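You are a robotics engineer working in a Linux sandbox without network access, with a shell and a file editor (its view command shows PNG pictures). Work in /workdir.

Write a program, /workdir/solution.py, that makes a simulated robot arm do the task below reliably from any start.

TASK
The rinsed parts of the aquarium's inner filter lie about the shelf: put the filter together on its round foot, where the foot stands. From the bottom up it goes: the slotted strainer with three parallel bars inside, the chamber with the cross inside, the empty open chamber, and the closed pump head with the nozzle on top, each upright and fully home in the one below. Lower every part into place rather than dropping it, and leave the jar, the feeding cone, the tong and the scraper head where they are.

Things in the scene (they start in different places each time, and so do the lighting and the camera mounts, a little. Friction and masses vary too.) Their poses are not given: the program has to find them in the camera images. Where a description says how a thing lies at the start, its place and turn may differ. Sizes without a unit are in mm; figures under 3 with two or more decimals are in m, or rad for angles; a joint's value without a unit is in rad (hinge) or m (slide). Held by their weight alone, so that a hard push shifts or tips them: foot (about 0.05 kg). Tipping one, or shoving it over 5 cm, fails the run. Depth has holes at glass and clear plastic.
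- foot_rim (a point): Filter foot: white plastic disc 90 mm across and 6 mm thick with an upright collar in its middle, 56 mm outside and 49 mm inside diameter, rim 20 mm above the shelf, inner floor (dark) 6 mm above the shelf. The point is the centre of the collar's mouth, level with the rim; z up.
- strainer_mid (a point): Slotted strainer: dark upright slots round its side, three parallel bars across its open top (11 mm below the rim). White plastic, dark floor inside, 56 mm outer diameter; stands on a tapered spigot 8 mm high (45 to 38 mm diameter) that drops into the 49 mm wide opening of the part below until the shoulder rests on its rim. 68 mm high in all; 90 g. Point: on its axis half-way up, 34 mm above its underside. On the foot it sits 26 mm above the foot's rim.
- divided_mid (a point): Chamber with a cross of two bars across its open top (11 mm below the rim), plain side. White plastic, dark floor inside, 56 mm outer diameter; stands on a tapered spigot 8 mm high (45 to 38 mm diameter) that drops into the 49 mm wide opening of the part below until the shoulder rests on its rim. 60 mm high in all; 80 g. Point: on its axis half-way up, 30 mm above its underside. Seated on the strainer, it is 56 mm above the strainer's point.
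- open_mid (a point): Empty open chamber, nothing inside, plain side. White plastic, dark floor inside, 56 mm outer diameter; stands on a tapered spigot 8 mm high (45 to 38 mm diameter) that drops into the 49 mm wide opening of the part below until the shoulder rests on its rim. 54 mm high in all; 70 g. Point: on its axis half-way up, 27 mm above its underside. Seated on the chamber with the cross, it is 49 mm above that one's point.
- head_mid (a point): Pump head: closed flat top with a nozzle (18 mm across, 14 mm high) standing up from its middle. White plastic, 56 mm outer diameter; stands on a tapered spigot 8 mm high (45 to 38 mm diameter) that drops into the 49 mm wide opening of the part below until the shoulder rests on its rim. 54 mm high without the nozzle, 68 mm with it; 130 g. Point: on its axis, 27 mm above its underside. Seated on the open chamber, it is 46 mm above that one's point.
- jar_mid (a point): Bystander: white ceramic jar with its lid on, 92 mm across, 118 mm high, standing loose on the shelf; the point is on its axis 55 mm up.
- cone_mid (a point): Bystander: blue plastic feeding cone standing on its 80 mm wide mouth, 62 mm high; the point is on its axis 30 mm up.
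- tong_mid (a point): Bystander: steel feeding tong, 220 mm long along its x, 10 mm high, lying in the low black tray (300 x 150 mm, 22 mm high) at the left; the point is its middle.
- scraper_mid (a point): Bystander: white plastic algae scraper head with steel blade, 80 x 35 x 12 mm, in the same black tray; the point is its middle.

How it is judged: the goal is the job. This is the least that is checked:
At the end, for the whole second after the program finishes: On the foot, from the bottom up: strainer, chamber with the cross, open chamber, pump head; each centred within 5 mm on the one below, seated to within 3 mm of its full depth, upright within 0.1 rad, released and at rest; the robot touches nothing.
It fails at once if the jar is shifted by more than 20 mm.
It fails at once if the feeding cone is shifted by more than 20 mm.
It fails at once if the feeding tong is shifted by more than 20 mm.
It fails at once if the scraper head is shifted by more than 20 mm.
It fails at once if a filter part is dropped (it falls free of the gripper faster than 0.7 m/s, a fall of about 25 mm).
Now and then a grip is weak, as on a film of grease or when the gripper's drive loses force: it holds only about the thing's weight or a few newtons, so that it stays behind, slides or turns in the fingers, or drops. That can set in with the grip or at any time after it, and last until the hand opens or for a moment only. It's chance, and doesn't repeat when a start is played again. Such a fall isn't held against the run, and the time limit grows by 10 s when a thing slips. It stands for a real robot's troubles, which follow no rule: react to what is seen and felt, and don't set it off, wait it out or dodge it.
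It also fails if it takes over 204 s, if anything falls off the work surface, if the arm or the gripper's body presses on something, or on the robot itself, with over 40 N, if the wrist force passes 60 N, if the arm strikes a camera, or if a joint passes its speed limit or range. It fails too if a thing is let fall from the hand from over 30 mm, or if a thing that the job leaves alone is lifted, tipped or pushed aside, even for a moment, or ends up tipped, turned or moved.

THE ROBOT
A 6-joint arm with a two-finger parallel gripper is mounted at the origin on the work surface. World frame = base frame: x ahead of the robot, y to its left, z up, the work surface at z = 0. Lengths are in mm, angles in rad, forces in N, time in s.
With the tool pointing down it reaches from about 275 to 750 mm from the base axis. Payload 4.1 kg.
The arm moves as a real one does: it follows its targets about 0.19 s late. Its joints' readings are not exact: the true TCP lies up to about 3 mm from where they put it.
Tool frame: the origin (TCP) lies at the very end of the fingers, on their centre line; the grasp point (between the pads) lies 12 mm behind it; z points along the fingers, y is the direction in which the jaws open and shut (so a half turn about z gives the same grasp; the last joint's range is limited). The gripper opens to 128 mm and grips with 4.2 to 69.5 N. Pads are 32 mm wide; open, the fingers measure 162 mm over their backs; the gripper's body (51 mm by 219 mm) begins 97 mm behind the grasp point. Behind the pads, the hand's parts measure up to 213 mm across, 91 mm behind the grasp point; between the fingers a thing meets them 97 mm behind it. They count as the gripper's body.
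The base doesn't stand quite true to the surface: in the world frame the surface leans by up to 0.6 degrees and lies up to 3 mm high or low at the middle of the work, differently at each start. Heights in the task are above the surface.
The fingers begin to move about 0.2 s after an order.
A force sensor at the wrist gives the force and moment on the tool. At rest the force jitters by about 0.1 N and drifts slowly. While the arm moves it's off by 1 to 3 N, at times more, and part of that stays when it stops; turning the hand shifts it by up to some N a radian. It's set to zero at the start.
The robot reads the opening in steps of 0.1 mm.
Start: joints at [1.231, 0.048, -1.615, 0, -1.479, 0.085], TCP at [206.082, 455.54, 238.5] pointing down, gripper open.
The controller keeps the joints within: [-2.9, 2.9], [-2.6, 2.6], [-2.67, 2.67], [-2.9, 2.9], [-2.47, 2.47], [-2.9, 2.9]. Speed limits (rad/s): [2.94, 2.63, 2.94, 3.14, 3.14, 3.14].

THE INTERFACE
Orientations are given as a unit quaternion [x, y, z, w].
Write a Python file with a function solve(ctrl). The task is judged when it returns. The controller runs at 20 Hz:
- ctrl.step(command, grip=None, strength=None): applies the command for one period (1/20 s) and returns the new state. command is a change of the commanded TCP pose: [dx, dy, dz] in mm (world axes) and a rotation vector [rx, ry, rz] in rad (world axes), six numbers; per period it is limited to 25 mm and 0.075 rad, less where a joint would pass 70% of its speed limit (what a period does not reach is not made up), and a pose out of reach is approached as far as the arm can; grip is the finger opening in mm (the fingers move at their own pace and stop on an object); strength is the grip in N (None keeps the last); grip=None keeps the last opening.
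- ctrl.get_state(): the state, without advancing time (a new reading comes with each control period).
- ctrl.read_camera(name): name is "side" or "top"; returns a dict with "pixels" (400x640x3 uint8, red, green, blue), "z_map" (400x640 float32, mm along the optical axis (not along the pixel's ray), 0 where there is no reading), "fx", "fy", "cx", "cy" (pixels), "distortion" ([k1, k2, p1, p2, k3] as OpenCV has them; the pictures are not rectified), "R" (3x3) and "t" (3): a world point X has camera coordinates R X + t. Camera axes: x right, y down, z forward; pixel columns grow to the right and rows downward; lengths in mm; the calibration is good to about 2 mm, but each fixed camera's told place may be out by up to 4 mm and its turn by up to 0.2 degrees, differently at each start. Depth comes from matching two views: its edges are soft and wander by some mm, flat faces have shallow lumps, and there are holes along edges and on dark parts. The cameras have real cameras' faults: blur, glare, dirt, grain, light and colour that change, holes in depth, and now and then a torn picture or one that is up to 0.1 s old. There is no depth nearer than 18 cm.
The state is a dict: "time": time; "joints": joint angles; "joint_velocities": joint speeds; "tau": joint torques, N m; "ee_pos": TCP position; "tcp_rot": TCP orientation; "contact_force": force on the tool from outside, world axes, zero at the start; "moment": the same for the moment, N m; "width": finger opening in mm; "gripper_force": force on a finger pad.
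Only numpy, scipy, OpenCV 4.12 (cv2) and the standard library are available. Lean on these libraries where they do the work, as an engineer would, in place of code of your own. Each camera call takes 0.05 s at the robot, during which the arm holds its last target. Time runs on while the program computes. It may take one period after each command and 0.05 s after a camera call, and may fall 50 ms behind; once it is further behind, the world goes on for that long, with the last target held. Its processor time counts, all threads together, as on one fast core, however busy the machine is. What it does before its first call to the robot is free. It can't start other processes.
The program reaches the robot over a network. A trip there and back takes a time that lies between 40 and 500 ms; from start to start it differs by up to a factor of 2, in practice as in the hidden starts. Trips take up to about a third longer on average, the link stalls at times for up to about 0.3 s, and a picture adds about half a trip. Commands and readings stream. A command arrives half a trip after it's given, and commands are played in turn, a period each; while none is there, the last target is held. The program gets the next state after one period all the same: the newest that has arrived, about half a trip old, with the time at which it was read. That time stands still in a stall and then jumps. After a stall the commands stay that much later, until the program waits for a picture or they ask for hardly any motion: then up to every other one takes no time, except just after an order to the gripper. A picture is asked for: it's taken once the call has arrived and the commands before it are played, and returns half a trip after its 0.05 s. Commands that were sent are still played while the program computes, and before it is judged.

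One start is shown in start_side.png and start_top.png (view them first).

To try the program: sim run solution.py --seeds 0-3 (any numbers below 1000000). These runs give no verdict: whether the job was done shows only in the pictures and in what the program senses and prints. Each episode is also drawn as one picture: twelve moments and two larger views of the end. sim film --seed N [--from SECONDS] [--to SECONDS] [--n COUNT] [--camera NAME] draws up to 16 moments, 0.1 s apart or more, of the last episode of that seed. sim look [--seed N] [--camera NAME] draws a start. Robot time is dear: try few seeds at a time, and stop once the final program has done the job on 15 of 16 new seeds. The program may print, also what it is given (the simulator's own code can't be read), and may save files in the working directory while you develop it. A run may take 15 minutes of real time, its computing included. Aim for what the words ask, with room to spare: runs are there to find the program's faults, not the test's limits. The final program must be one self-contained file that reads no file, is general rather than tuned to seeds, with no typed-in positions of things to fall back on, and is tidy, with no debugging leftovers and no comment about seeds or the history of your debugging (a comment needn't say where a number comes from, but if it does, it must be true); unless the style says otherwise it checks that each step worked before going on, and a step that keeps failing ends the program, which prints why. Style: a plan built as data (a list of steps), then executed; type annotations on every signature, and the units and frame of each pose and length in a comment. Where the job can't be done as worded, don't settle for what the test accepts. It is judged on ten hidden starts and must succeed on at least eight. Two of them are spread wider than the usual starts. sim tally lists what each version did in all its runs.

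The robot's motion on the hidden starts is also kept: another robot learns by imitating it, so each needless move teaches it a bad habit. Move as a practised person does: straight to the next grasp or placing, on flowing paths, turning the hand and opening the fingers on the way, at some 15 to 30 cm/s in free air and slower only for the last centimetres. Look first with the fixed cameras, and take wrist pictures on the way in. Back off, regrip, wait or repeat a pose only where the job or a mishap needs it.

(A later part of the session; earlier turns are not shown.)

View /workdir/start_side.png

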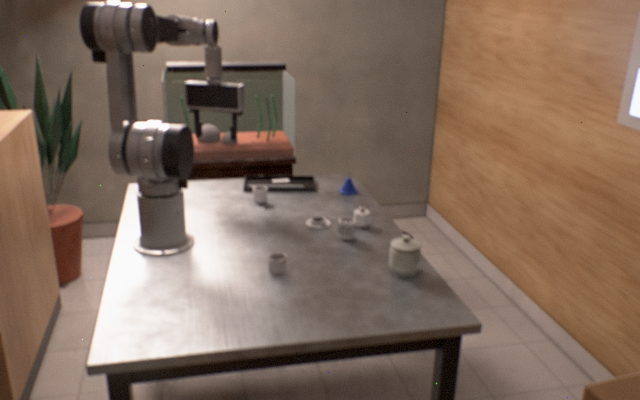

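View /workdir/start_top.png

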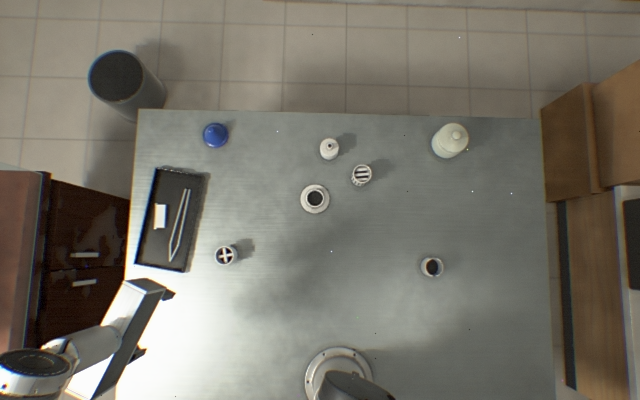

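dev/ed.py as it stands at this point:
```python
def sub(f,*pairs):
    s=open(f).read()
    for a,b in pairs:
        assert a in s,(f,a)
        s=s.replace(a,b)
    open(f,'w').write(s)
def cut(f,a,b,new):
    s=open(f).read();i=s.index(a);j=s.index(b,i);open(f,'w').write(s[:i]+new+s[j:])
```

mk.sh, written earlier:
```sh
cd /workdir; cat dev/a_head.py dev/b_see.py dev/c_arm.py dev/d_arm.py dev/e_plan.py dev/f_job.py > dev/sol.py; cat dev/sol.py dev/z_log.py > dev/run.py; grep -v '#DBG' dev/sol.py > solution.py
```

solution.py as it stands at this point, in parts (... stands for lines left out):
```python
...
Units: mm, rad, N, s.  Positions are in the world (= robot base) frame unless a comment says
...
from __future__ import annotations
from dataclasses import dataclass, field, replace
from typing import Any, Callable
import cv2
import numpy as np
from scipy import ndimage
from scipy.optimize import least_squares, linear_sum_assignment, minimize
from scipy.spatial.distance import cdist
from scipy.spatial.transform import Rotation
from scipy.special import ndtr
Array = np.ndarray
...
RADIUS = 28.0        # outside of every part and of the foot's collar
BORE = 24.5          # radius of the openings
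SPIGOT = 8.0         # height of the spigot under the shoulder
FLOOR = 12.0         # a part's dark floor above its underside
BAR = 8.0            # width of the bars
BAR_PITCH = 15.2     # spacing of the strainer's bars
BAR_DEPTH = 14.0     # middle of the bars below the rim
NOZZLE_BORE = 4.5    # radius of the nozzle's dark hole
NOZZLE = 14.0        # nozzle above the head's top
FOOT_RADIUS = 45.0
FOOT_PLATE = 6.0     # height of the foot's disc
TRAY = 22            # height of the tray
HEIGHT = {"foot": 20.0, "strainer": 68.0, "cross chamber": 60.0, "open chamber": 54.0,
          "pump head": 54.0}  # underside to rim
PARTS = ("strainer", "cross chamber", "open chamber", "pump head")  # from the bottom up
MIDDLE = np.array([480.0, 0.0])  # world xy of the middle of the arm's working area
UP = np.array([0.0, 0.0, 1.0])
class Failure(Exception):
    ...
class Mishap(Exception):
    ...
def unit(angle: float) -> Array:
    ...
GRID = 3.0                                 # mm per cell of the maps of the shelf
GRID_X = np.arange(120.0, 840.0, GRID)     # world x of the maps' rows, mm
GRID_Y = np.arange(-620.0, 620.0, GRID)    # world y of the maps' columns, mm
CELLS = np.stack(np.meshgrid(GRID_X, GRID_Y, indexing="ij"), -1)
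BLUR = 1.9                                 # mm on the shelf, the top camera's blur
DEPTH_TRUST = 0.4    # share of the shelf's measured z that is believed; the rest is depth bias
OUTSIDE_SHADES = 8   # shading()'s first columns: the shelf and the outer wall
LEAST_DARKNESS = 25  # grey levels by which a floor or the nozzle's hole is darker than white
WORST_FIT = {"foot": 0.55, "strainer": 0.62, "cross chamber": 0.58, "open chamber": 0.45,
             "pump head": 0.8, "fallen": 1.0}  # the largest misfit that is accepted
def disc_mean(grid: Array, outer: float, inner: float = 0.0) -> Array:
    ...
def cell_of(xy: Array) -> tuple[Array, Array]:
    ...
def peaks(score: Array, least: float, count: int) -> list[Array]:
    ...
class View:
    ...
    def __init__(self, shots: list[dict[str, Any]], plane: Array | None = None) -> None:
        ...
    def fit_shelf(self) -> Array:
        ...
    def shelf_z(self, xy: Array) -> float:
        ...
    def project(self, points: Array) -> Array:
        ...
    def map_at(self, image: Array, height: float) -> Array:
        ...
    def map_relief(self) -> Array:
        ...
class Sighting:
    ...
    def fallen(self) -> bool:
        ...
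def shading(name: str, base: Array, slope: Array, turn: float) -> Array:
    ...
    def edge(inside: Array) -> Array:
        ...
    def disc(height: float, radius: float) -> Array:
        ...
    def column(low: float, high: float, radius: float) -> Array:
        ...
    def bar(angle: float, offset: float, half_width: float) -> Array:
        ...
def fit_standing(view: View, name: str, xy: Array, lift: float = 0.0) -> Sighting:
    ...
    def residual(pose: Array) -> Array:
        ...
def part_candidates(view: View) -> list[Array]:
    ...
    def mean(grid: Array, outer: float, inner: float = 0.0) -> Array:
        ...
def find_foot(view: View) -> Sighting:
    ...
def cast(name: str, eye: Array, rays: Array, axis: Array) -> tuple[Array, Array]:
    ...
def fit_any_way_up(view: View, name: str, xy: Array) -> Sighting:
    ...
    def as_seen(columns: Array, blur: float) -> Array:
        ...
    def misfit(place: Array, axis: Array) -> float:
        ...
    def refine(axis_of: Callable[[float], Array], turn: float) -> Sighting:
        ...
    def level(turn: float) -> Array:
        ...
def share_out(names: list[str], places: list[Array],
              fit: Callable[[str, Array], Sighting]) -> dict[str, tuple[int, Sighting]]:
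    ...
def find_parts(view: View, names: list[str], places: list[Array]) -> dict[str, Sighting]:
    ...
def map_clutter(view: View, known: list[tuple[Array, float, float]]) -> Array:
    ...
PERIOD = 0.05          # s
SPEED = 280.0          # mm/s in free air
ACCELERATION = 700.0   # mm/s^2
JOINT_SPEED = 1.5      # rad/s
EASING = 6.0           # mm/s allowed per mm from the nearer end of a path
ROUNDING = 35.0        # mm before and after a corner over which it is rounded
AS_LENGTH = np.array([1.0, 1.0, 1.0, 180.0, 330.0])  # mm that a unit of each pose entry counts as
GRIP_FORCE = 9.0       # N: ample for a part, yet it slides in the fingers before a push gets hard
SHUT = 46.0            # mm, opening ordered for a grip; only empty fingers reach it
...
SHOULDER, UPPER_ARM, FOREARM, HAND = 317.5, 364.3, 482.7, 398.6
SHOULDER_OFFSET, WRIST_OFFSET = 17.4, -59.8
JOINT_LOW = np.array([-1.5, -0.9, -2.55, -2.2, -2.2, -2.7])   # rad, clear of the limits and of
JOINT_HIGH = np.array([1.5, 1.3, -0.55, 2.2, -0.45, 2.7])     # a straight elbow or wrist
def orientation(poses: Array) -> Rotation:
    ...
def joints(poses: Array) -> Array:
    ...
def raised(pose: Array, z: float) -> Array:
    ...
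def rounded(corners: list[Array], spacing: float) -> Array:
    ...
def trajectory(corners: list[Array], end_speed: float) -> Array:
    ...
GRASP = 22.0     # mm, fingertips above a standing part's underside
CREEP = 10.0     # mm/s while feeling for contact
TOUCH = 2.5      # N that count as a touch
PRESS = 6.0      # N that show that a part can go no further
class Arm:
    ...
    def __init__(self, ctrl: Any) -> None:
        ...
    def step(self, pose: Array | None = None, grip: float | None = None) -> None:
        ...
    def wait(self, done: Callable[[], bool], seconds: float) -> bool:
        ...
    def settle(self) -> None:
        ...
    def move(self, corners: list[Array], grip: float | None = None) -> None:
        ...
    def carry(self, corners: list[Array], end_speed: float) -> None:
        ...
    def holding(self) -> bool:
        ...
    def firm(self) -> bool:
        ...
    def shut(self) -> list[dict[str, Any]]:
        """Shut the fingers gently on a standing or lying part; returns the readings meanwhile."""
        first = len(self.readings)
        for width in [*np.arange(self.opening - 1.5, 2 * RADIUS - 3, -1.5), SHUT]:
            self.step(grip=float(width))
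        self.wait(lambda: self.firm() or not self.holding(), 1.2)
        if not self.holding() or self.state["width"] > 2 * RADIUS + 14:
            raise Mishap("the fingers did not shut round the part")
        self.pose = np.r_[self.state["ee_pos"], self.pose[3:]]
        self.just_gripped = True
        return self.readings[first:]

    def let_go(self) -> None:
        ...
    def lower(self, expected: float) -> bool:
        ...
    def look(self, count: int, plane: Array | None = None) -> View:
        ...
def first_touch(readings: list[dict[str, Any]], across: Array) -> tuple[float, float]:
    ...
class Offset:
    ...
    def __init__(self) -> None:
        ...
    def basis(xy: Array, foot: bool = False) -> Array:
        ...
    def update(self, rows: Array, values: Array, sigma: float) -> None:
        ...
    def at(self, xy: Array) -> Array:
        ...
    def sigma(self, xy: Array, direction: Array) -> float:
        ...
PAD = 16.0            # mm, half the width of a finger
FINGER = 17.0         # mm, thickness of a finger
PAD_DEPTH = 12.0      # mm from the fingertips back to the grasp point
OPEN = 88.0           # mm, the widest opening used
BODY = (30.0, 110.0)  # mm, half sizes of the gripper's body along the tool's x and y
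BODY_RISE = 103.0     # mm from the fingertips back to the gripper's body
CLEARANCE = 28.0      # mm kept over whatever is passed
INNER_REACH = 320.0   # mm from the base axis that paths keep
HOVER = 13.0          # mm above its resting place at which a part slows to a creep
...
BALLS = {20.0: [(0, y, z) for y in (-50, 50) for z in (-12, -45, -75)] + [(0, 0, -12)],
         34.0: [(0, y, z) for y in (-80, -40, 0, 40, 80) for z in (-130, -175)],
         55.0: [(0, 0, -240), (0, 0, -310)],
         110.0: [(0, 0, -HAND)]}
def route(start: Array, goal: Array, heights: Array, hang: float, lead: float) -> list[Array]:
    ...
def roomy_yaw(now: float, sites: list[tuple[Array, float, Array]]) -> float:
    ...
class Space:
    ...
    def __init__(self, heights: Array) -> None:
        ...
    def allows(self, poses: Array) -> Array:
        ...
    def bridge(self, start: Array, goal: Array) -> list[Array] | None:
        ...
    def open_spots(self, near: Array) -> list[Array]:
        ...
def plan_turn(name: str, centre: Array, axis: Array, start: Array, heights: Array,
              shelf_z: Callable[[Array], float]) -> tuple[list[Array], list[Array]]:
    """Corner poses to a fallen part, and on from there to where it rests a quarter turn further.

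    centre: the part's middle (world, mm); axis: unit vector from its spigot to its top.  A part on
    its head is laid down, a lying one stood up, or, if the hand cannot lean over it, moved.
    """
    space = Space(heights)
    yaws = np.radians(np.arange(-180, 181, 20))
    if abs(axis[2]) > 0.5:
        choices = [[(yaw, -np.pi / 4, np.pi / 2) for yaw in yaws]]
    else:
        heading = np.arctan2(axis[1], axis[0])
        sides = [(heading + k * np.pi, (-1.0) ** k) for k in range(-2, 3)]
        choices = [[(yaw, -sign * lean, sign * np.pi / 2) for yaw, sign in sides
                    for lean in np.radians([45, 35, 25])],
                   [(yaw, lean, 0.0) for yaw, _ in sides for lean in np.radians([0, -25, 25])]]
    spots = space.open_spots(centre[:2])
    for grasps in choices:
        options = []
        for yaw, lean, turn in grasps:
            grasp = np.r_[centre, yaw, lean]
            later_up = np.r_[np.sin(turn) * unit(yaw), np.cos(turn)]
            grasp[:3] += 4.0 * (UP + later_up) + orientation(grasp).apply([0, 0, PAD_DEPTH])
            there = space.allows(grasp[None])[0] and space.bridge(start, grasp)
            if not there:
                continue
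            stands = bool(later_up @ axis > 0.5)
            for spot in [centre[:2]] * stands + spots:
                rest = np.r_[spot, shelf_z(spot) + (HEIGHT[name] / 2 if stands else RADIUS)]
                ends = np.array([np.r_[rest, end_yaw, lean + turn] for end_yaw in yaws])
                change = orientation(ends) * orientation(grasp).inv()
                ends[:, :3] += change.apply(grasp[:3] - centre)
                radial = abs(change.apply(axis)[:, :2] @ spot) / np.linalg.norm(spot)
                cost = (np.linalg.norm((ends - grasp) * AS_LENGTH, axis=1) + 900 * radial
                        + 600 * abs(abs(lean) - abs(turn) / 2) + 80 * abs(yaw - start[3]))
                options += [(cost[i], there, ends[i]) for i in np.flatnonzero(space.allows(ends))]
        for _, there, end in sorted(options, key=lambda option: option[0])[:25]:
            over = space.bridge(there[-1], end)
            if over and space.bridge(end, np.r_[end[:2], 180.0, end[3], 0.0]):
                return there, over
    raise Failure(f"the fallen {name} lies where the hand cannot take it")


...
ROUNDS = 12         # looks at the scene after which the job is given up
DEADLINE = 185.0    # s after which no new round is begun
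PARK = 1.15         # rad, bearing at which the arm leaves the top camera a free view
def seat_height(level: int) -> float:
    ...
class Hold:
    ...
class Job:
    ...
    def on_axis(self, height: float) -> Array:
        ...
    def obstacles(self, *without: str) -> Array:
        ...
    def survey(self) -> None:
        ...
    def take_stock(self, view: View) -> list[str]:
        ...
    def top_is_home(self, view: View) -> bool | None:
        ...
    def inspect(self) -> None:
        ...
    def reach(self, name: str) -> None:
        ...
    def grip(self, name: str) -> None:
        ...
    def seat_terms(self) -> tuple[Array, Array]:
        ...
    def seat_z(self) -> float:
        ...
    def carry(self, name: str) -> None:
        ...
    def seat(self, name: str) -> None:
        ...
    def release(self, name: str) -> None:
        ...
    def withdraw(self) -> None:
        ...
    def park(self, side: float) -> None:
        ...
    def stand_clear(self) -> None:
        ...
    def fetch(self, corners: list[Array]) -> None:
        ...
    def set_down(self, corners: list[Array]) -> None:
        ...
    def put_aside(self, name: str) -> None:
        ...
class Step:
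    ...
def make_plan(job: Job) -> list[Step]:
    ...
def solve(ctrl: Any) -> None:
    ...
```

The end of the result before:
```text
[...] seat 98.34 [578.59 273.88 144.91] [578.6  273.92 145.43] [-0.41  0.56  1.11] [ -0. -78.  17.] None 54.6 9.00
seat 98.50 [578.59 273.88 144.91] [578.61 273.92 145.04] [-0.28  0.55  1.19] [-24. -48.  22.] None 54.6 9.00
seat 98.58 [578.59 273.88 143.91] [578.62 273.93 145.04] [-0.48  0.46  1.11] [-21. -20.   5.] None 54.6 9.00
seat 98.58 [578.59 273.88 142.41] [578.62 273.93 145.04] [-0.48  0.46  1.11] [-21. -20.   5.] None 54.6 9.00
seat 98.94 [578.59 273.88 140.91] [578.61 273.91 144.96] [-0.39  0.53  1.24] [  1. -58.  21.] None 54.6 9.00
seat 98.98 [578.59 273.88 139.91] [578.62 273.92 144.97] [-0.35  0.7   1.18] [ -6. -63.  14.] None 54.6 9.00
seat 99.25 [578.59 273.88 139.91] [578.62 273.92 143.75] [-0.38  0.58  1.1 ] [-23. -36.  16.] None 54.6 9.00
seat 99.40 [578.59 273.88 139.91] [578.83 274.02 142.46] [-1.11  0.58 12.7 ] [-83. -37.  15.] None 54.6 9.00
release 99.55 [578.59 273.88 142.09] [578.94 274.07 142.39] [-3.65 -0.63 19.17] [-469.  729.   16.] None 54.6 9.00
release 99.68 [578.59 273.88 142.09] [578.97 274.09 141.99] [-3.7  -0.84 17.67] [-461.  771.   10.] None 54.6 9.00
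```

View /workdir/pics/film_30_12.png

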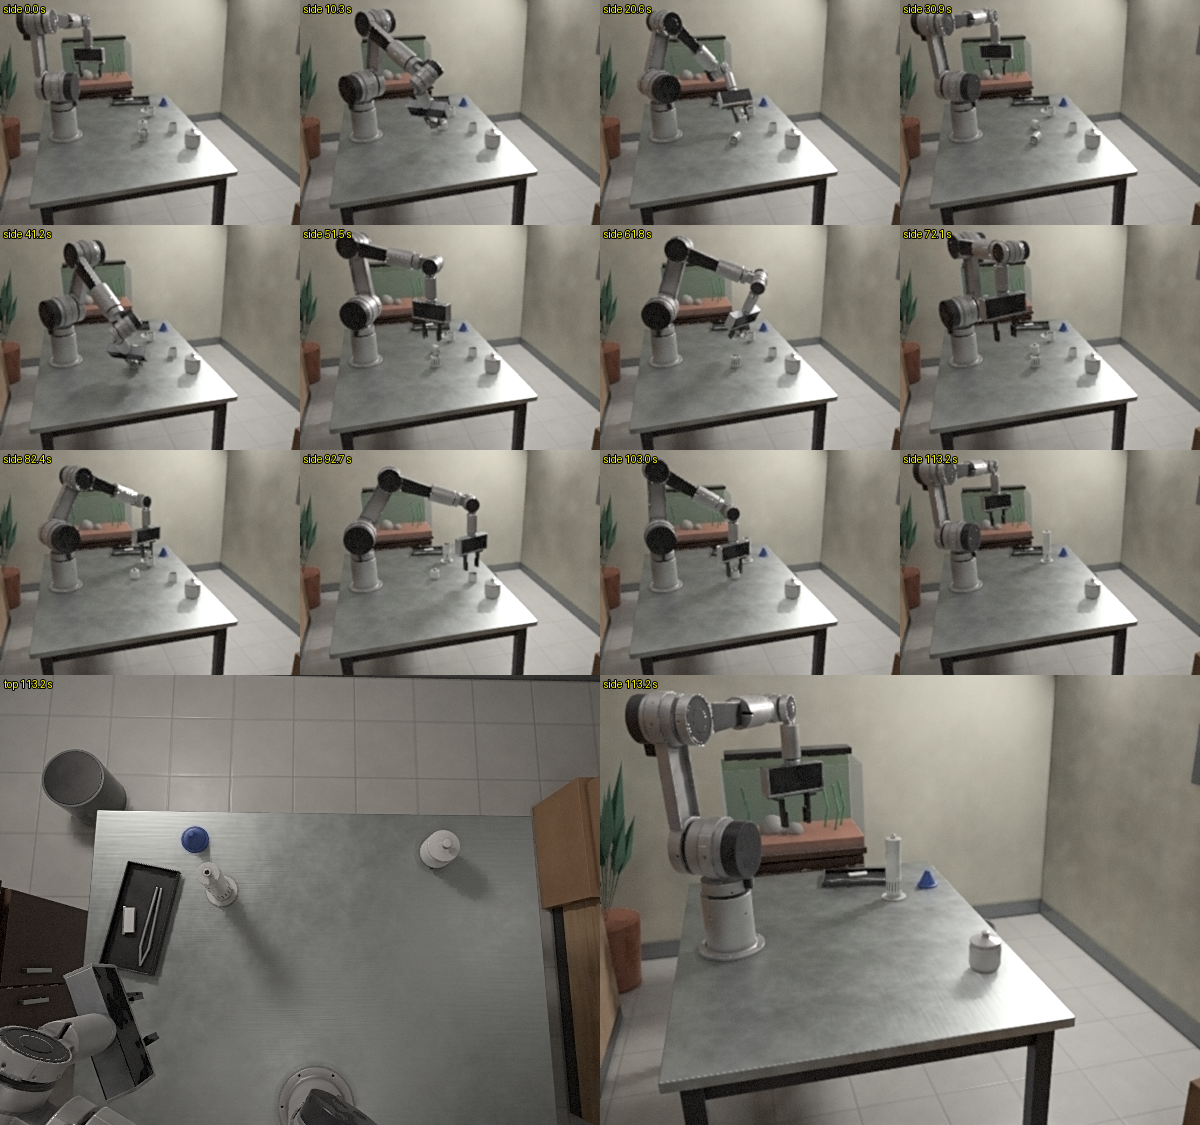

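```bash
cd /workdir; python3 - <<'E'
import sys;sys.path.insert(0,'dev')
from ed import *
sub('dev/d_arm.py',("self.wait(lambda: self.firm() or not self.holding(), 1.2)",'self.wait(lambda: self.state["gripper_force"] > 1.5 or not self.holding(), 2.0)'))
E
sh dev/mk.sh; cat solution.py; awk 'length>100{print FILENAME": "FNR}' solution.py
```

```bash
cd /workdir; F='s/array//g; s/, (\[0., 0., 1.\])//g'
sed 's/900 \* radial/(1500 * np.random.rand(len(radial)) if RND else 900 * radial)/' dev/sol.py | cat - dev/x5.py dev/z_log.py > dev/run3.py; sim run dev/run3.py --seeds 11 | sed "$F" | cut -c1-240
```

```text
"""Put the aquarium filter together on its foot.

Units: mm, rad, N, s.  Positions are in the world (= robot base) frame unless a comment says
otherwise; a "height" is measured from the shelf's surface.
"""
from __future__ import annotations

from dataclasses import dataclass, field, replace
from typing import Any, Callable

import cv2
import numpy as np
from scipy import ndimage
from scipy.optimize import least_squares, linear_sum_assignment, minimize
from scipy.spatial.distance import cdist
from scipy.spatial.transform import Rotation
from scipy.special import ndtr

Array = np.ndarray
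cv2.setNumThreads(1)

# ---------------------------------------------------------------- the things (mm)
RADIUS = 28.0        # outside of every part and of the foot's collar
BORE = 24.5          # radius of the openings
SPIGOT = 8.0         # height of the spigot under the shoulder
FLOOR = 12.0         # a part's dark floor above its underside
BAR = 8.0            # width of the bars
BAR_PITCH = 15.2     # spacing of the strainer's bars
BAR_DEPTH = 14.0     # middle of the bars below the rim
NOZZLE_BORE = 4.5    # radius of the nozzle's dark hole
NOZZLE = 14.0        # nozzle above the head's top
FOOT_RADIUS = 45.0
FOOT_PLATE = 6.0     # height of the foot's disc
TRAY = 22            # height of the tray
HEIGHT = {"foot": 20.0, "strainer": 68.0, "cross chamber": 60.0, "open chamber": 54.0,
          "pump head": 54.0}  # underside to rim
PARTS = ("strainer", "cross chamber", "open chamber", "pump head")  # from the bottom up
MIDDLE = np.array([480.0, 0.0])  # world xy of the middle of the arm's working area
UP = np.array([0.0, 0.0, 1.0])


class Failure(Exception):
    """The job cannot go on; the message says why."""


class Mishap(Exception):
    """A step went wrong in a way that a fresh look and another try may mend."""


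def unit(angle: float) -> Array:
    """Unit vector in the xy plane at an angle (rad) from x."""
    return np.array([np.cos(angle), np.sin(angle)])


# ---------------------------------------------------------------- seeing
GRID = 3.0                                 # mm per cell of the maps of the shelf
GRID_X = np.arange(120.0, 840.0, GRID)     # world x of the maps' rows, mm
GRID_Y = np.arange(-620.0, 620.0, GRID)    # world y of the maps' columns, mm
CELLS = np.stack(np.meshgrid(GRID_X, GRID_Y, indexing="ij"), -1)
BLUR = 1.9                                 # mm on the shelf, the top camera's blur
DEPTH_TRUST = 0.4    # share of the shelf's measured z that is believed; the rest is depth bias
OUTSIDE_SHADES = 8   # shading()'s first columns: the shelf and the outer wall
LEAST_DARKNESS = 25  # grey levels by which a floor or the nozzle's hole is darker than white
WORST_FIT = {"foot": 0.55, "strainer": 0.62, "cross chamber": 0.58, "open chamber": 0.45,
             "pump head": 0.8, "fallen": 1.0}  # the largest misfit that is accepted


def disc_mean(grid: Array, outer: float, inner: float = 0.0) -> Array:
    """Mean of a map over a ring (radii in mm) about each cell."""
    n = int(outer / GRID) + 1
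    r = GRID * np.hypot(*np.mgrid[-n:n + 1, -n:n + 1])
    kernel = ((r >= inner) & (r <= outer)).astype(np.float32)
    return cv2.filter2D(grid.astype(np.float32), -1, kernel / kernel.sum())


def cell_of(xy: Array) -> tuple[Array, Array]:
    """Map index of world xy (mm); places off the map give its edge."""
    cell = np.clip(np.rint((xy - CELLS[0, 0]) / GRID).astype(int), 0, np.array(CELLS.shape[:2]) - 1)
    return cell[..., 0], cell[..., 1]


def peaks(score: Array, least: float, count: int) -> list[Array]:
    """World xy (mm) of a map's best peaks, at least one part's width apart."""
    score, found = score.copy(), []
    while len(found) < count and score.max() > least:
        xy = CELLS[np.unravel_index(score.argmax(), score.shape)]
        found.append(xy)
        score[np.linalg.norm(CELLS - xy, axis=-1) < 1.8 * RADIUS] = least
    return found


class View:
    """What the top camera shows of the shelf, from one or more pictures of a still scene."""

    def __init__(self, shots: list[dict[str, Any]], plane: Array | None = None) -> None:
        cam = shots[0]
        self.rot, self.eye = cam["R"], -cam["R"].T @ cam["t"]  # eye: the camera's place, mm
        self.lens = np.array([[cam["fx"], 0, cam["cx"]], [0, cam["fy"], cam["cy"]], [0, 0, 1]])
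        self.distortion = np.asarray(cam["distortion"], float)
        stack = np.sort([s["pixels"] for s in shots], axis=0)
        self.colour = stack[len(shots) // 2].astype(np.float32)
        self.grey = np.ascontiguousarray(self.colour[..., 1])  # green has the least fringing
        depths = np.array([s["z_map"] for s in shots])
        depth = depths.sum(0) / np.maximum((depths > 0).sum(0), 1)
        self.valid = depth > 0
        pixels = np.dstack(np.meshgrid(np.arange(depth.shape[1]), np.arange(depth.shape[0])))
        flat = cv2.undistortPoints(pixels.reshape(-1, 1, 2).astype(np.float32), self.lens,
                                   self.distortion).reshape(pixels.shape)
        rays = np.dstack([flat, np.ones(depth.shape)]) @ self.rot
        self.slope = rays[..., :2] / rays[..., 2:]      # each pixel's ray: xy per mm of z
        self.points = self.eye + rays * depth[..., None]
        self.plane = self.fit_shelf() if plane is None else plane  # z = plane . (x, y, 1)
        self.height = self.points[..., 2] - self.points[..., :2] @ self.plane[:2] - self.plane[2]
        self.relief = self.map_relief()

    def fit_shelf(self) -> Array:
        """The plane of the shelf as the depth shows it."""
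        p = self.points[self.valid][::7]
        p = p[(p[:, 0] > 180) & (p[:, 0] < 720) & (abs(p[:, 1]) < 380) & (abs(p[:, 2]) < 30)]
        basis, keep = np.c_[p[:, :2], np.ones(len(p))], np.ones(len(p), bool)
        for tolerance in (10.0, 6.0, 5.0, 5.0):
            plane = np.linalg.lstsq(basis[keep], p[keep, 2], rcond=None)[0]
            keep = abs(basis @ plane - p[:, 2]) < tolerance
        return plane

    def shelf_z(self, xy: Array) -> float:
        """World z (mm) of the shelf under a place."""
        level = self.plane[:2] @ MIDDLE + self.plane[2]
        return float(DEPTH_TRUST * level + self.plane[:2] @ (xy - MIDDLE))

    def project(self, points: Array) -> Array:
        """Pixel (column, row) of world points (mm)."""
        cam = (points - self.eye) @ self.rot.T
        x, y = cam[..., 0] / cam[..., 2], cam[..., 1] / cam[..., 2]
        k1, k2, p1, p2, k3 = self.distortion
        r2 = x * x + y * y
        radial = 1 + r2 * (k1 + r2 * (k2 + r2 * k3))
        bent = np.stack([x * radial + 2 * p1 * x * y + p2 * (r2 + 2 * x * x),
                         y * radial + 2 * p2 * x * y + p1 * (r2 + 2 * y * y)], -1)
        return bent * np.diag(self.lens)[:2] + self.lens[:2, 2]

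    def map_at(self, image: Array, height: float) -> Array:
        """An image as a map of the level at a height (mm) over the shelf."""
        uv = self.project(np.dstack([CELLS, np.full(CELLS.shape[:2], height)]))
        return cv2.remap(image.astype(np.float32), uv.astype(np.float32), None, cv2.INTER_LINEAR)

    def map_relief(self) -> Array:
        """Map of the greatest height (mm) seen in each cell, the robot left out."""
        smooth = cv2.medianBlur(np.where(self.valid, self.height, 0).astype(np.float32), 3)
        blobs = ndimage.label(ndimage.binary_dilation(smooth > 135, iterations=4))[0]
        robot = np.isin(blobs, np.unique(blobs[smooth > 280]))
        seen = self.valid & (smooth > 6) & ~robot
        cell = np.rint((self.points[seen, :2] - CELLS[0, 0]) / GRID).astype(int)
        inside = ((cell >= 0) & (cell < CELLS.shape[:2])).all(1)
        relief = np.zeros(CELLS.shape[:2], np.float32)
        np.maximum.at(relief, tuple(cell[inside].T), np.minimum(smooth, self.height)[seen][inside])
        return ndimage.grey_closing(relief, size=2)


@dataclass
class Sighting:
    xy: Array          # mm, the thing's middle as the camera places it
    misfit: float      # share of the picture's contrast that the thing's model leaves unexplained
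    lift: float = 0.0  # mm, height of its underside
    axis: Array = field(default_factory=UP.copy)  # unit vector from its spigot to its top

    @property
    def fallen(self) -> bool:
        return bool(self.axis[2] < 0.5)


def shading(name: str, base: Array, slope: Array, turn: float) -> Array:
    """Soft-edged picture of a standing thing, one column for each free shade of a surface.

    base: where each pixel's ray meets the level of the thing's underside, from its axis (mm);
    slope: the rays' xy per mm of height; turn: direction of the bars (rad).
    The last two columns are a white surface and the dark one that it surrounds.
    """
    top = HEIGHT[name]

    def edge(inside: Array) -> Array:
        return ndtr(inside / BLUR)

    def disc(height: float, radius: float) -> Array:
        return edge(radius - np.hypot(*(base + height * slope).T))

    def column(low: float, high: float, radius: float) -> Array:
        nearest = np.clip(-(base * slope).sum(1) / ((slope ** 2).sum(1) + 1e-9), low, high)
        return edge(radius - np.hypot(*(base + nearest[:, None] * slope).T))

    def bar(angle: float, offset: float, half_width: float) -> Array:
        across = (base + (top - BAR_DEPTH) * slope) @ unit(angle + np.pi / 2) - offset
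        return edge(half_width - across) - edge(-half_width - across)

    x, y = (base + top / 2 * slope).T / RADIUS
    mouth, face = disc(top, BORE), disc(top, RADIUS)
    body = column(FOOT_PLATE if name == "foot" else SPIGOT, top, RADIUS)
    outline = column(0, FOOT_PLATE, FOOT_RADIUS) if name == "foot" else body
    shelf, wall = 1 - outline, body - face
    shades = [shelf * s for s in (1, x, y, x * y, x * x - y * y)] + [wall, wall * x, wall * y]
    if name == "pump head":
        hole, nozzle = disc(top + NOZZLE, NOZZLE_BORE), column(top, top + NOZZLE, 9.0)
        return np.stack(shades + [face * x, face * y, nozzle - hole, face - nozzle, hole], 1)
    floor = mouth * disc(FOOT_PLATE if name == "foot" else FLOOR, BORE)
    bars = np.zeros(len(base))
    if name == "foot":
        plate = outline - body
        shades += [plate, plate * x, plate * y]
    elif name == "strainer":
        bars = sum(bar(turn, offset, BAR / 2) for offset in (-BAR_PITCH, 0.0, BAR_PITCH))
    elif name == "cross chamber":
        bars = 1 - (1 - bar(turn, 0, BAR / 2)) * (1 - bar(turn + np.pi / 2, 0, BAR / 2))
    bars = bars * disc(top - BAR_DEPTH, BORE)
    inner = (mouth - floor) * (1 - bars)
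    bright = [face - mouth, mouth * bars] if bars.any() else [face - mouth]
    return np.stack(shades + [inner, inner * x, inner * y, *bright, floor * (1 - bars)], 1)


def fit_standing(view: View, name: str, xy: Array, lift: float = 0.0) -> Sighting:
    """Fit a thing standing near xy (mm), its underside at the height lift (mm), to the picture."""
    z, top = view.shelf_z(xy) + lift, HEIGHT[name]
    u, v = np.rint(view.project(np.r_[xy, z + top / 2])).astype(int)
    window = np.s_[max(v - 26, 0):v + 27, max(u - 26, 0):u + 27]
    slope, grey = view.slope[window].reshape(-1, 2), view.grey[window].ravel()
    base = view.eye[:2] + slope * (z - view.eye[2])
    reach = (FOOT_RADIUS if name == "foot" else RADIUS) + 8
    near = np.hypot(*(base + 0.8 * top * slope - xy).T) < reach
    base, slope, grey = base[near], slope[near], grey[near]
    if len(grey) < 100:
        return Sighting(xy, 1.0)

    def residual(pose: Array) -> Array:
        a = shading(name, base - pose[:2], slope, pose[2])
        return a @ np.linalg.solve(a.T @ a + 1e-3 * np.eye(a.shape[1]), a.T @ grey) - grey

    turns = {"strainer": np.arange(14) * np.pi / 14, "cross chamber": np.arange(4) * np.pi / 8}
    if lift or name == "pump head":
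        shifts = 4.0 * np.mgrid[-2:3, -2:3].reshape(2, -1).T  # mm
        starts = [np.r_[xy + shift, turn] for turn in turns.get(name, [0.0]) for shift in shifts]
    else:
        shifts = (-6, -3, 0, 3, 6) if name == "strainer" else (0,)  # mm across the bars
        starts = [np.r_[xy + shift * unit(turn + np.pi / 2), turn]
                  for turn in turns.get(name, [0.0]) for shift in shifts]
    start = min(starts, key=lambda pose: np.square(residual(pose)).sum())
    fit = least_squares(residual, start, x_scale=[1, 1, 0.05], method="lm", xtol=1e-4, ftol=1e-3,
                        max_nfev=40)
    a = shading(name, base - fit.x[:2], slope, fit.x[2])
    weights = a[:, -2:] ** 4
    white, dark = grey @ weights / (weights.sum(0) + 1e-9)
    if np.linalg.norm(fit.x[:2] - xy) > 18 or white - dark < LEAST_DARKNESS:
        return Sighting(xy, 1.0, lift)
    plain = np.c_[a[:, :OUTSIDE_SHADES], np.ones(len(grey))]
    contrast = (plain @ np.linalg.lstsq(plain, grey, rcond=None)[0] - grey).std()
    return Sighting(fit.x[:2], float(np.hypot(fit.fun.std(), 2.0) / np.hypot(contrast, 2.0)), lift)


def part_candidates(view: View) -> list[Array]:
    """World xy (mm) of things that are about as large as a part, the blue cone left out."""
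    level = 45.0  # mm, about where the parts' tops are
    seen = view.map_at(view.valid, level)
    height = view.map_at(np.where(view.valid, view.height, 0), level)

    def mean(grid: Array, outer: float, inner: float = 0.0) -> Array:
        return disc_mean(grid, outer, inner) / (disc_mean(seen, outer, inner) + 0.05)

    body = np.clip(height, 0, level)
    score = mean(body, RADIUS + 1) - disc_mean(body, RADIUS + 14, RADIUS + 6)
    score[disc_mean(height > 88, RADIUS + 8) > 0.12] = 0
    blue = view.map_at(np.log((view.colour[..., 2] + 1) / (view.colour[..., 0] + 1)), level)
    blue = disc_mean(blue, RADIUS - 8) - np.median(blue[abs(height) < 8])
    pointed = mean(height, 12) - mean(height, RADIUS, 18)
    cone = (blue > 0.4) | ((blue > 0.12) & (pointed > 8))
    return [xy for xy in peaks(score, 12.0, 7) if not cone[cell_of(xy)]]


def find_foot(view: View) -> Sighting:
    """The foot: a low thing with a dark middle in a bright ring."""
    grey = view.map_at(view.grey, 12)
    ring = disc_mean(grey, FOOT_RADIUS - 3, RADIUS - 2)
    spread = np.sqrt(np.maximum(disc_mean(grey ** 2, FOOT_RADIUS - 3, RADIUS - 2) - ring ** 2, 0))
    score = ring - disc_mean(grey, BORE - 6) - spread
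    score[(disc_mean(view.relief > 32, RADIUS + 4) > 0.1) | (np.linalg.norm(CELLS, axis=-1) > 800)] = 0
    fits = [fit_standing(view, "foot", xy) for xy in peaks(score, 5.0, 2)]
    return min(fits, key=lambda s: s.misfit, default=Sighting(np.zeros(2), 1.0))


def cast(name: str, eye: Array, rays: Array, axis: Array) -> tuple[Array, Array]:
    """Ray-cast a part with its middle at the origin; eye in mm, rays with a z of 1.

    Returns each ray's z (mm) at the hit, nan for a miss, and a column per free shade of the part.
    """
    half = HEIGHT[name] / 2
    solids = [(RADIUS, SPIGOT - half, half), (21.0, -half, SPIGOT - half)]
    solids += [(9.0, half, half + NOZZLE)] * (name == "pump head")
    down = -rays
    eye_s, down_s = eye @ axis, down @ axis + 1e-9
< truncated lines 297-795 >
...r yaw, _ in sides for lean in np.radians([0, -25, 25])]]
    spots = space.open_spots(centre[:2])
    for grasps in choices:
        options = []
        for yaw, lean, turn in grasps:
            grasp = np.r_[centre, yaw, lean]
            later_up = np.r_[np.sin(turn) * unit(yaw), np.cos(turn)]
            grasp[:3] += 4.0 * (UP + later_up) + orientation(grasp).apply([0, 0, PAD_DEPTH])
            there = space.allows(grasp[None])[0] and space.bridge(start, grasp)
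            if not there:
                continue
            stands = bool(later_up @ axis > 0.5)
            for spot in [centre[:2]] * stands + spots:
                rest = np.r_[spot, shelf_z(spot) + (HEIGHT[name] / 2 if stands else RADIUS)]
                ends = np.array([np.r_[rest, end_yaw, lean + turn] for end_yaw in yaws])
                change = orientation(ends) * orientation(grasp).inv()
                ends[:, :3] += change.apply(grasp[:3] - centre)
                radial = abs(change.apply(axis)[:, :2] @ spot) / np.linalg.norm(spot)
                cost = (np.linalg.norm((ends - grasp) * AS_LENGTH, axis=1) + 900 * radial
                        + 600 * abs(abs(lean) - abs(turn) / 2) + 80 * abs(yaw - start[3]))
                options += [(cost[i], there, ends[i]) for i in np.flatnonzero(space.allows(ends))]
        for _, there, end in sorted(options, key=lambda option: option[0])[:25]:
            over = space.bridge(there[-1], end)
            if over and space.bridge(end, np.r_[end[:2], 180.0, end[3], 0.0]):
                return there, over
    raise Failure(f"the fallen {name} lies where the hand cannot take it")


# ---------------------------------------------------------------- the job
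ROUNDS = 12         # looks at the scene after which the job is given up
DEADLINE = 185.0    # s after which no new round is begun
PARK = 1.15         # rad, bearing at which the arm leaves the top camera a free view


def seat_height(level: int) -> float:
    """Height (mm) of the underside of the part at a level of the stack (0: on the foot)."""
    return HEIGHT["foot"] - SPIGOT + sum(HEIGHT[name] - SPIGOT for name in PARTS[:level])


@dataclass
class Hold:
    """How the part in the hand was taken."""
    seen: Array   # mm, the part's xy according to the camera
    hand: Array   # mm, the TCP's xy when the fingers shut
    along: Array  # unit xy vector along the pads, in which the fingers do not centre the part


@dataclass
class Job:
    """What is known about the scene, and the steps that change it."""
    arm: Arm
    offset: Offset = field(default_factory=Offset)
    view: View | None = None      # the last survey
    foot: Array | None = None     # mm, camera xy of the stack's axis at the shelf
    stacked: int = 0              # parts on the foot
    sure: int = 0                 # how many of them were felt or seen to be home
    loose: dict[str, Sighting] = field(default_factory=dict)
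    clutter: Array | None = None  # map of the heights (mm) of all other things
    hold: Hold | None = None
    done: bool = False

    def on_axis(self, height: float) -> Array:
        """Camera xy (mm) of the stack's axis, which is square to the shelf, at a height (mm)."""
        return self.foot - self.view.plane[:2] * height

    def obstacles(self, *without: str) -> Array:
        """Map of the heights (mm) of everything on the shelf but the named parts or "stack"."""
        heights = self.clutter.copy()
        things = [(s.xy, RADIUS + 12 * s.fallen, s.lift + HEIGHT[n] + NOZZLE * (n == "pump head"))
                  for n, s in self.loose.items() if n not in without]
        if "stack" not in without:
            top = seat_height(self.stacked) + SPIGOT + NOZZLE * (self.stacked == len(PARTS))
            things += [(self.foot, RADIUS, top), (self.foot, FOOT_RADIUS, FOOT_PLATE)]
        for xy, radius, height in things:
            inside = np.linalg.norm(CELLS - xy, axis=-1) < radius
            heights[inside] = np.maximum(heights[inside], height)
        return heights

    # -- looking

    def survey(self) -> None:
        """Find the foot, what is on it, and every other part; from both sides if need be."""
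        for attempt in range(3):
            if attempt == 2:
                self.park(-np.sign(self.arm.pose[1]))
            missing = self.take_stock(self.arm.look(3))
            if not missing:
                return
        raise Failure(f"cannot find the {' or the '.join(missing)}")

    def take_stock(self, view: View) -> list[str]:
        """Read the scene from a view; returns the names of the things that it does not show."""
        self.view, loose, level = view, {}, 0
        if self.foot is not None:
            top = view.relief[np.linalg.norm(CELLS - self.foot, axis=-1) < RADIUS + 4].max()
            level = int(np.argmin([abs(seat_height(k) - top) for k in range(len(PARTS) + 1)]))
        self.stacked, self.sure = level, min(self.sure, level)
        if level == 0:
            foot = find_foot(view)
            if foot.misfit > WORST_FIT["foot"]:
                return ["foot"]
            self.foot = foot.xy
        elif self.top_is_home(view) is False:
            self.stacked, lift = level - 1, seat_height(level - 1)
            self.sure = min(self.sure, self.stacked)
            loose[PARTS[level - 1]] = Sighting(self.on_axis(lift), 1.0, lift)
        places = [xy for xy in part_candidates(view) if np.linalg.norm(xy - self.foot) > 45]
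        self.loose = loose | find_parts(view, list(PARTS[level:]), places)
        known = [(self.foot, RADIUS + 8, seat_height(self.stacked) + SPIGOT)]
        known += [(s.xy, RADIUS + 12 * s.fallen, s.lift + HEIGHT[n]) for n, s in self.loose.items()]
        self.clutter = map_clutter(view, known)
        return [name for name in PARTS[level:] if name not in self.loose]

    def top_is_home(self, view: View) -> bool | None:
        """Whether the stack's top part is seen in its place; None if the view cannot tell.

        One that was felt to go home may be further out: then the foot has slid along with it.
        """
        name, lift = PARTS[self.stacked - 1], seat_height(self.stacked - 1)
        rim, felt = lift + HEIGHT[name], self.sure == self.stacked
        expected = self.on_axis(rim)
        inside = np.linalg.norm(CELLS - expected, axis=-1) < RADIUS + 10
        heights = view.map_at(np.where(view.valid, view.height, np.nan), rim)[inside]
        if np.mean(heights > rim + 50) > 0.03:
            return None
        if np.isnan(heights).mean() < 0.4 and np.nanpercentile(heights, 92) < rim - 38:
            return False
        sighting = fit_standing(view, name, expected, lift)
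        if sighting.misfit > WORST_FIT[name] + 0.08:
            return None if felt else False
        if np.linalg.norm(sighting.xy - expected) > (9.0 if felt else 4.0):
            return False
        self.foot, self.sure = self.foot + sighting.xy - expected, self.stacked
        return True

    def inspect(self) -> None:
        """Check by eye that the finished stack stands true."""
        if self.top_is_home(self.arm.look(1, self.view.plane)) is False or self.sure < len(PARTS):
            raise Mishap("the pump head is not seen square on the stack")
        self.done = True

    # -- stacking

    def reach(self, name: str) -> None:
        """Bring the open fingers round a standing part."""
        arm, part = self.arm, self.loose[name]
        own = (name, "stack") if part.lift else (name,)
        yaw = roomy_yaw(arm.pose[3], [
            (part.xy, part.lift + GRASP, self.obstacles(*own)),
            (self.foot, seat_height(self.stacked) + GRASP, self.obstacles(name, "stack"))])
        margin = 3 + 3 * self.offset.sigma(part.xy, unit(yaw + np.pi / 2))
        opening = OPEN if part.lift else float(np.clip(2 * (RADIUS + margin), 74.0, OPEN))
        goal = np.r_[part.xy + self.offset.at(part.xy),
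                     self.view.shelf_z(part.xy) + part.lift + GRASP, yaw, 0.0]
        arm.move(route(arm.pose, goal, self.obstacles(), 0.0, 50.0), opening)
        if self.sure < self.stacked and self.top_is_home(arm.look(1, self.view.plane)) is False:
            raise Mishap(f"the {PARTS[self.stacked - 1]} is not home")

    def grip(self, name: str) -> None:
        """Take the part; the finger that touches it first tells how far off the camera is."""
        arm, part = self.arm, self.loose[name]
        readings = arm.shut()
        del self.loose[name]
        self.hold = Hold(part.xy, arm.pose[:2], unit(arm.pose[3]))
        if not part.lift:
            across = unit(arm.pose[3] + np.pi / 2)
            shift, sigma = first_touch(readings, across)
            self.offset.update((across @ Offset.basis(part.xy))[None],
                               np.array([across @ (self.hold.hand - part.xy) + shift]), sigma)

    def seat_terms(self) -> tuple[Array, Array]:
        """The TCP's xy (mm) that seats the held part is base + rows @ the offset's state."""
        hold, along = self.hold, np.outer(self.hold.along, self.hold.along)
        base = self.on_axis(seat_height(self.stacked)) - along @ (hold.seen - hold.hand)
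        return base, Offset.basis(self.foot, True) - along @ Offset.basis(hold.seen)

    def seat_z(self) -> float:
        """The TCP's z (mm) with the held part home."""
        return self.view.shelf_z(self.foot) + seat_height(self.stacked) + GRASP

    def carry(self, name: str) -> None:
        """Take the held part to just above the stack, with the hand turned as it was."""
        base, rows = self.seat_terms()
        goal = np.r_[base + rows @ self.offset.x, self.seat_z() + HOVER, self.arm.pose[3:]]
        self.arm.carry(route(self.arm.pose, goal, self.obstacles(), GRASP + 8, 40.0), CREEP)

    def seat(self, name: str) -> None:
        """Lower the held part home; that it went in just here says something about the camera."""
        if self.arm.lower(self.seat_z()):
            base, rows = self.seat_terms()
            self.offset.update(rows, self.arm.pose[:2] - base, 2.0)
            self.sure = self.stacked + 1
        else:
            print(f"The {name} was not clearly felt to go home; it will be checked by eye.")

    def release(self, name: str) -> None:
        """Let go of the part on the stack."""
        self.arm.let_go()
        self.hold, self.stacked = None, self.stacked + 1

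    def withdraw(self) -> None:
        """Swing the arm up and aside, out of the top camera's view of the stack."""
        side = 1.0 if self.foot[1] > self.view.eye[1] else -1.0
        bearing = np.clip(np.arctan2(self.foot[1], self.foot[0]) + 0.55 * side, -1.25, 1.25)
        yaw = np.clip(self.arm.pose[3], bearing - 2.4, bearing + 2.4)
        goal = np.r_[460.0 * unit(bearing), 270.0, yaw, 0.0]
        self.arm.move(route(self.arm.pose, goal, self.obstacles(), 0.0, 0.0))

    # -- after a mishap

    def park(self, side: float) -> None:
        """Take the empty hand to one side (1: left, -1: right), for a look at the whole shelf."""
        arm, bearing = self.arm, side * PARK
        if arm.pose[4] != 0:
            clear = raised(arm.pose, max(arm.pose[2], 60.0))
            upright = np.r_[arm.pose[:2], 180.0, arm.pose[3], 0.0]
            corners = Space(self.obstacles(*self.loose)).bridge(clear, upright)
            arm.move([clear, *(corners or [raised(clear, max(clear[2], 120.0)), upright])])
        goal = np.r_[500.0 * unit(bearing), 300.0, bearing, 0.0]
        heights = self.view.relief
        if self.clutter is not None:  # a lost part may have landed on the stack
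            heights = replace(self, stacked=min(self.stacked + 1, len(PARTS))).obstacles()
        corners = route(raised(arm.pose, max(arm.pose[2], 110.0)), goal, heights, 0.0, 0.0)
        arm.move(corners)

    def stand_clear(self) -> None:
        """Open the hand and get out of the camera's way."""
        self.arm.let_go()
        self.park(1.0 if self.arm.pose[1] > 0 else -1.0)

    def fetch(self, corners: list[Array]) -> None:
        """Go along corner poses to a fallen part and take it."""
        self.arm.move(corners, OPEN)
        self.arm.shut()

    def set_down(self, corners: list[Array]) -> None:
        """Carry the held part along corner poses and lower it on to the shelf."""
        end = corners[-1]
        self.arm.carry([*corners[:-1], raised(end, end[2] + HOVER)], 0.0)
        self.arm.settle()
        self.arm.lower(end[2] - 2.0)

    def put_aside(self, name: str) -> None:
        """Stand the held part on a free place of the shelf."""
        heights = self.obstacles()
        spots = Space(heights).open_spots(self.foot)
        if not spots:
            raise Failure(f"there is no free place for the {name}")
        goal = np.r_[spots[0], self.view.shelf_z(spots[0]) + GRASP, self.arm.pose[3:]]
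        self.set_down(route(self.arm.pose, goal, heights, GRASP + 8, 50.0))


@dataclass(frozen=True)
class Step:
    action: Callable[..., None]  # a method of Job
    args: tuple[Any, ...] = ()


def make_plan(job: Job) -> list[Step]:
    """The steps that follow from a survey: see to a fallen or crooked part, or finish the stack."""
    for name, part in job.loose.items():
        if part.fallen:
            rest = RADIUS if abs(part.axis[2]) < 0.5 else HEIGHT[name] / 2
            centre = np.r_[part.xy + job.offset.at(part.xy), job.view.shelf_z(part.xy) + rest]
            there, over = plan_turn(name, centre, part.axis, job.arm.pose, job.obstacles(name),
                                    job.view.shelf_z)
            return [Step(Job.fetch, (there,)), Step(Job.set_down, (over,)), Step(Job.stand_clear)]
    for name, part in job.loose.items():
        if part.lift:
            return [*(Step(action, (name,)) for action in (Job.reach, Job.grip, Job.put_aside)),
                    Step(Job.stand_clear)]
    per_part = (Job.reach, Job.grip, Job.carry, Job.seat, Job.release)
    steps = [Step(action, (name,)) for name in PARTS[job.stacked:] for action in per_part]
    return steps + [Step(Job.withdraw)] * bool(steps) + [Step(Job.inspect)]


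def solve(ctrl: Any) -> None:
    """Survey, plan and act until the filter stands, or say why it cannot be done."""
    job = Job(Arm(ctrl))
    try:
        for _ in range(ROUNDS):
            job.survey()
            try:
                for step in make_plan(job):
                    step.action(job, *step.args)
            except Mishap as mishap:
                print(f"At {job.arm.state['time']:.1f} s {mishap}; taking a fresh look.")
                job.stand_clear()
            if job.done:
                print("The filter is put together.")
                return
            if job.arm.state["time"] > DEADLINE:
                raise Failure("there is no time for another try")
        raise Failure("too many tries have gone wrong")
    except Failure as failure:
        print(f"Stopped: {failure}.")
solution.py: 282
solution.py: 364
solution.py: 390
solution.py: 546
solution.py: 742
```

```text
seed 11: ran (176.43 s, 7.92 s of it while the program computed)
  peaks (forces smoothed over 0.04 s; joint_speed as a share of its limit): {'wrist_N': 17.13, 'joint_speed': 0.48}
  printed:
    SURVEY 1.5 0 [ 371.12 -405.31] 4 {'strainer': (([426.55, -55.07]), 0.43), 'cross chamber': (([602.78, -65.63]), 0.31), 'open chamber': (([570.09, 187.39]), 0.22), 'pump head': (([560.54,  14.07]), 0.54)}
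      LOWER 2.45 True 14.2
    TRUTH cross chamber [ 537.   -194.     29.15] [ 0.5  -0.87 -0.  ]
      LOWER 4.17 False 27.6
    TRUTH open chamber [516.   187.    27.55] [-0.17 -0.98 -0.  ]
       ANY cross chamber [(([516.87, 184.67]), ([-0., -0., -1.]), 0.56), (([517.74, 186.55]), ([-0.21, -0.98,  0.  ]), 0.57), (([518.21, 186.49]), ([-0.21, -0.98,  0.  ]), 0.57), (([517.3 , 182.36]), ([0.19, 0.98, 0.  ]), 0.62)]
       ANY cross chamber [(([ 530.94, -189.25]), ([ 0.44, -0.9 ,  0.  ]), 0.4), (([ 531.02, -189.23]), ([ 0.47, -0.88,  0.  ]), 0.4), (([ 532.16, -191.9 ]), ([-0.46,  0.89,  0.  ]), 0.43), (([ 532.39, -191.82]), ([-0.45,  0.89,  0.  ]), 0.4
       ANY open chamber [(([518.1 , 185.11]), ([-0.2 , -0.98,  0.  ]), 0.47), (([518.15, 185.01]), ([-0.19, -0.98,  0.  ]), 0.47), (([517.66, 183.6 ]), ([0.19, 0.98, 0.  ]), 0.49), (([517.55, 183.99]), ([0.25, 0.97, 0.  ]), 0.5)]
       ANY open chamber [(([ 531.45, -190.4 ]), ([ 0.44, -0.9 ,  0.  ]), 0.44), (([ 531.79, -190.24]), ([ 0.45, -0.89,  0.  ]), 0.44), (([ 532.67, -192.26]), ([-0.46,  0.89,  0.  ]), 0.51), (([ 532.76, -192.35]), ([-0.45,  0.89,  0.  ]), 0.
    SURVEY 34.0 0 [ 371.05 -405.33] 4 {'strainer': (([426.57, -55.14]), 0.39), 'pump head': (([560.68,  14.23]), 0.54), 'cross chamber': (([ 530.94, -189.25]), 0.4, ([ 0.44, -0.9 ,  0.  ])), 'open chamber': (([518.1 , 185.11]), 0.47, ([-0.2
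      LOWER -3.27 True 48.3
    TRUTH open chamber [555.   223.    26.57] [0. 0. 1.]
    PRELUDE OVER
       ANY cross chamber [(([549.08, 222.11]), ([-0., -0., -1.]), 0.55), (([551.39, 222.87]), ([-0.71,  0.71,  0.  ]), 0.62), (([551.57, 222.88]), ([-0.7 ,  0.71,  0.  ]), 0.62), (([549.74, 224.61]), ([ 0.74, -0.67,  0.  ]), 0.65)]
       ANY cross chamber [(([ 530.6 , -190.03]), ([ 0.46, -0.89,  0.  ]), 0.4), (([ 530.52, -190.48]), ([ 0.47, -0.88,  0.  ]), 0.4), (([ 531.89, -192.62]), ([-0.47,  0.88,  0.  ]), 0.42), (([ 531.93, -192.61]), ([-0.48,  0.88,  0.  ]), 0.4
       ANY open chamber [(([550.17, 223.04]), ([-0., -0., -1.]), 0.52), (([551.34, 223.35]), ([-0.77,  0.63,  0.  ]), 0.56), (([551.56, 223.23]), ([-0.77,  0.63,  0.  ]), 0.56), (([549.64, 224.59]), ([ 0.82, -0.58,  0.  ]), 0.57)]
       ANY open chamber [(([ 530.89, -190.8 ]), ([ 0.45, -0.89,  0.  ]), 0.43), (([ 530.83, -190.88]), ([ 0.44, -0.9 ,  0.  ]), 0.43), (([ 532.23, -193.11]), ([-0.47,  0.88,  0.  ]), 0.5), (([ 532.17, -193.02]), ([-0.47,  0.88,  0.  ]), 0.5
    SURVEY 55.9 0 [ 371.1  -405.36] 4 {'strainer': (([426.55, -54.87]), 0.41), 'pump head': (([560.85,  14.33]), 0.52), 'cross chamber': (([ 530.6 , -190.03]), 0.4, ([ 0.46, -0.89,  0.  ])), 'open chamber': (([550.17, 223.04]), 0.52, ([-0.,
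      TURN cross chamber [ 528.55 -186.04   24.61    2.05    0.79] [ 532.85 -193.91   26.61    2.09   -0.79]
      LOWER -3.28 True 71.2
       ANY open chamber [(([548.95, 224.43]), ([-0., -0., -1.]), 0.51), (([550.06, 224.1 ]), ([-0.51,  0.86,  0.  ]), 0.55), (([550.53, 224.76]), ([-0.61,  0.79,  0.  ]), 0.56), (([549.53, 225.91]), ([ 0.5 , -0.87,  0.  ]), 0.61)]
    SURVEY 78.8 0 [ 370.98 -405.22] 4 {'strainer': (([426.57, -55.02]), 0.39), 'cross chamber': (([ 526.12, -192.25]), 0.39), 'pump head': (([560.41,  14.01]), 0.53), 'open chamber': (([548.95, 224.43]), 0.51, ([-0., -0., -1.]))}
      TURN open chamber [546.7  228.32  22.01  -1.05  -0.79] [527.24 264.12  22.8   -1.05   0.79]
      LOWER -3.93 True 93.2
       ANY open chamber [(([519.31, 263.26]), ([ 0.51, -0.86,  0.  ]), 0.45), (([518.89, 263.29]), ([ 0.49, -0.87,  0.  ]), 0.45), (([520.18, 261.28]), ([-0.54,  0.84,  0.  ]), 0.48), (([520.41, 261.3 ]), ([-0.57,  0.82,  0.  ]), 0.49)]
    SURVEY 100.1 0 [ 371.16 -405.45] 4 {'strainer': (([426.55, -55.08]), 0.43), 'cross chamber': (([ 526.09, -192.21]), 0.34), 'pump head': (([560.59,  14.13]), 0.55), 'open chamber': (([519.31, 263.26]), 0.45, ([ 0.51, -0.86,  0.  ]))}
      TURN open chamber [517.03 267.12  22.96   2.11   0.79] [521.55 259.38  21.96   2.09  -0.79]
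    At 105.7 s the grip is weak; taking the part afresh.
      LOWER -2.77 True 115.6
    SURVEY 122.1 0 [ 371.  -405.4] 4 {'strainer': (([426.54, -54.95]), 0.4), 'cross chamber': (([ 526.14, -192.22]), 0.32), 'open chamber': (([515.46, 261.17]), 0.25), 'pump head': (([560.87,  14.32]), 0.52)}
      YAW 1.15 18.0
       sig -0.029 3 5.28
      TOUCH strainer -5.28 0.8 e_n -5.36
      LOWER -0.24 True 131.4
      YAW 1.15 18.0
      TOUCH cross chamber 0.0 0.88 e_n -5.19
      LOWER -0.44 True 139.5
      YAW 1.15 18.0
      TOUCH open chamber 0.0 0.88 e_n -5.22
      LOWER -0.49 True 150.6
      YAW 1.15 18.0
      TOUCH pump head 0.0 1.07 e_n -5.23
    At 156.8 s the part has slipped out of the fingers; taking a fresh look.
      STACK open chamber [1.82 1.73] 0.24 True -14.666428
    SURVEY 162.1 3 [ 372.82 -403.67] 1 {'pump head': (([558.81,  13.73]), 0.54)}
      YAW -1.15 18.0
       sig 0.068 5 3.38
      TOUCH pump head 3.38 0.8 e_n 6.75
      LOWER -0.73 True 171.9
      STACK pump head [0.81 0.27] 0.49 True 1.9238739
    The filter is put together.
    /workdir/data/r222483_28036.pkl
seed 11 drawn, picture: /workdir/pics/film_31_11.png
1 run
```

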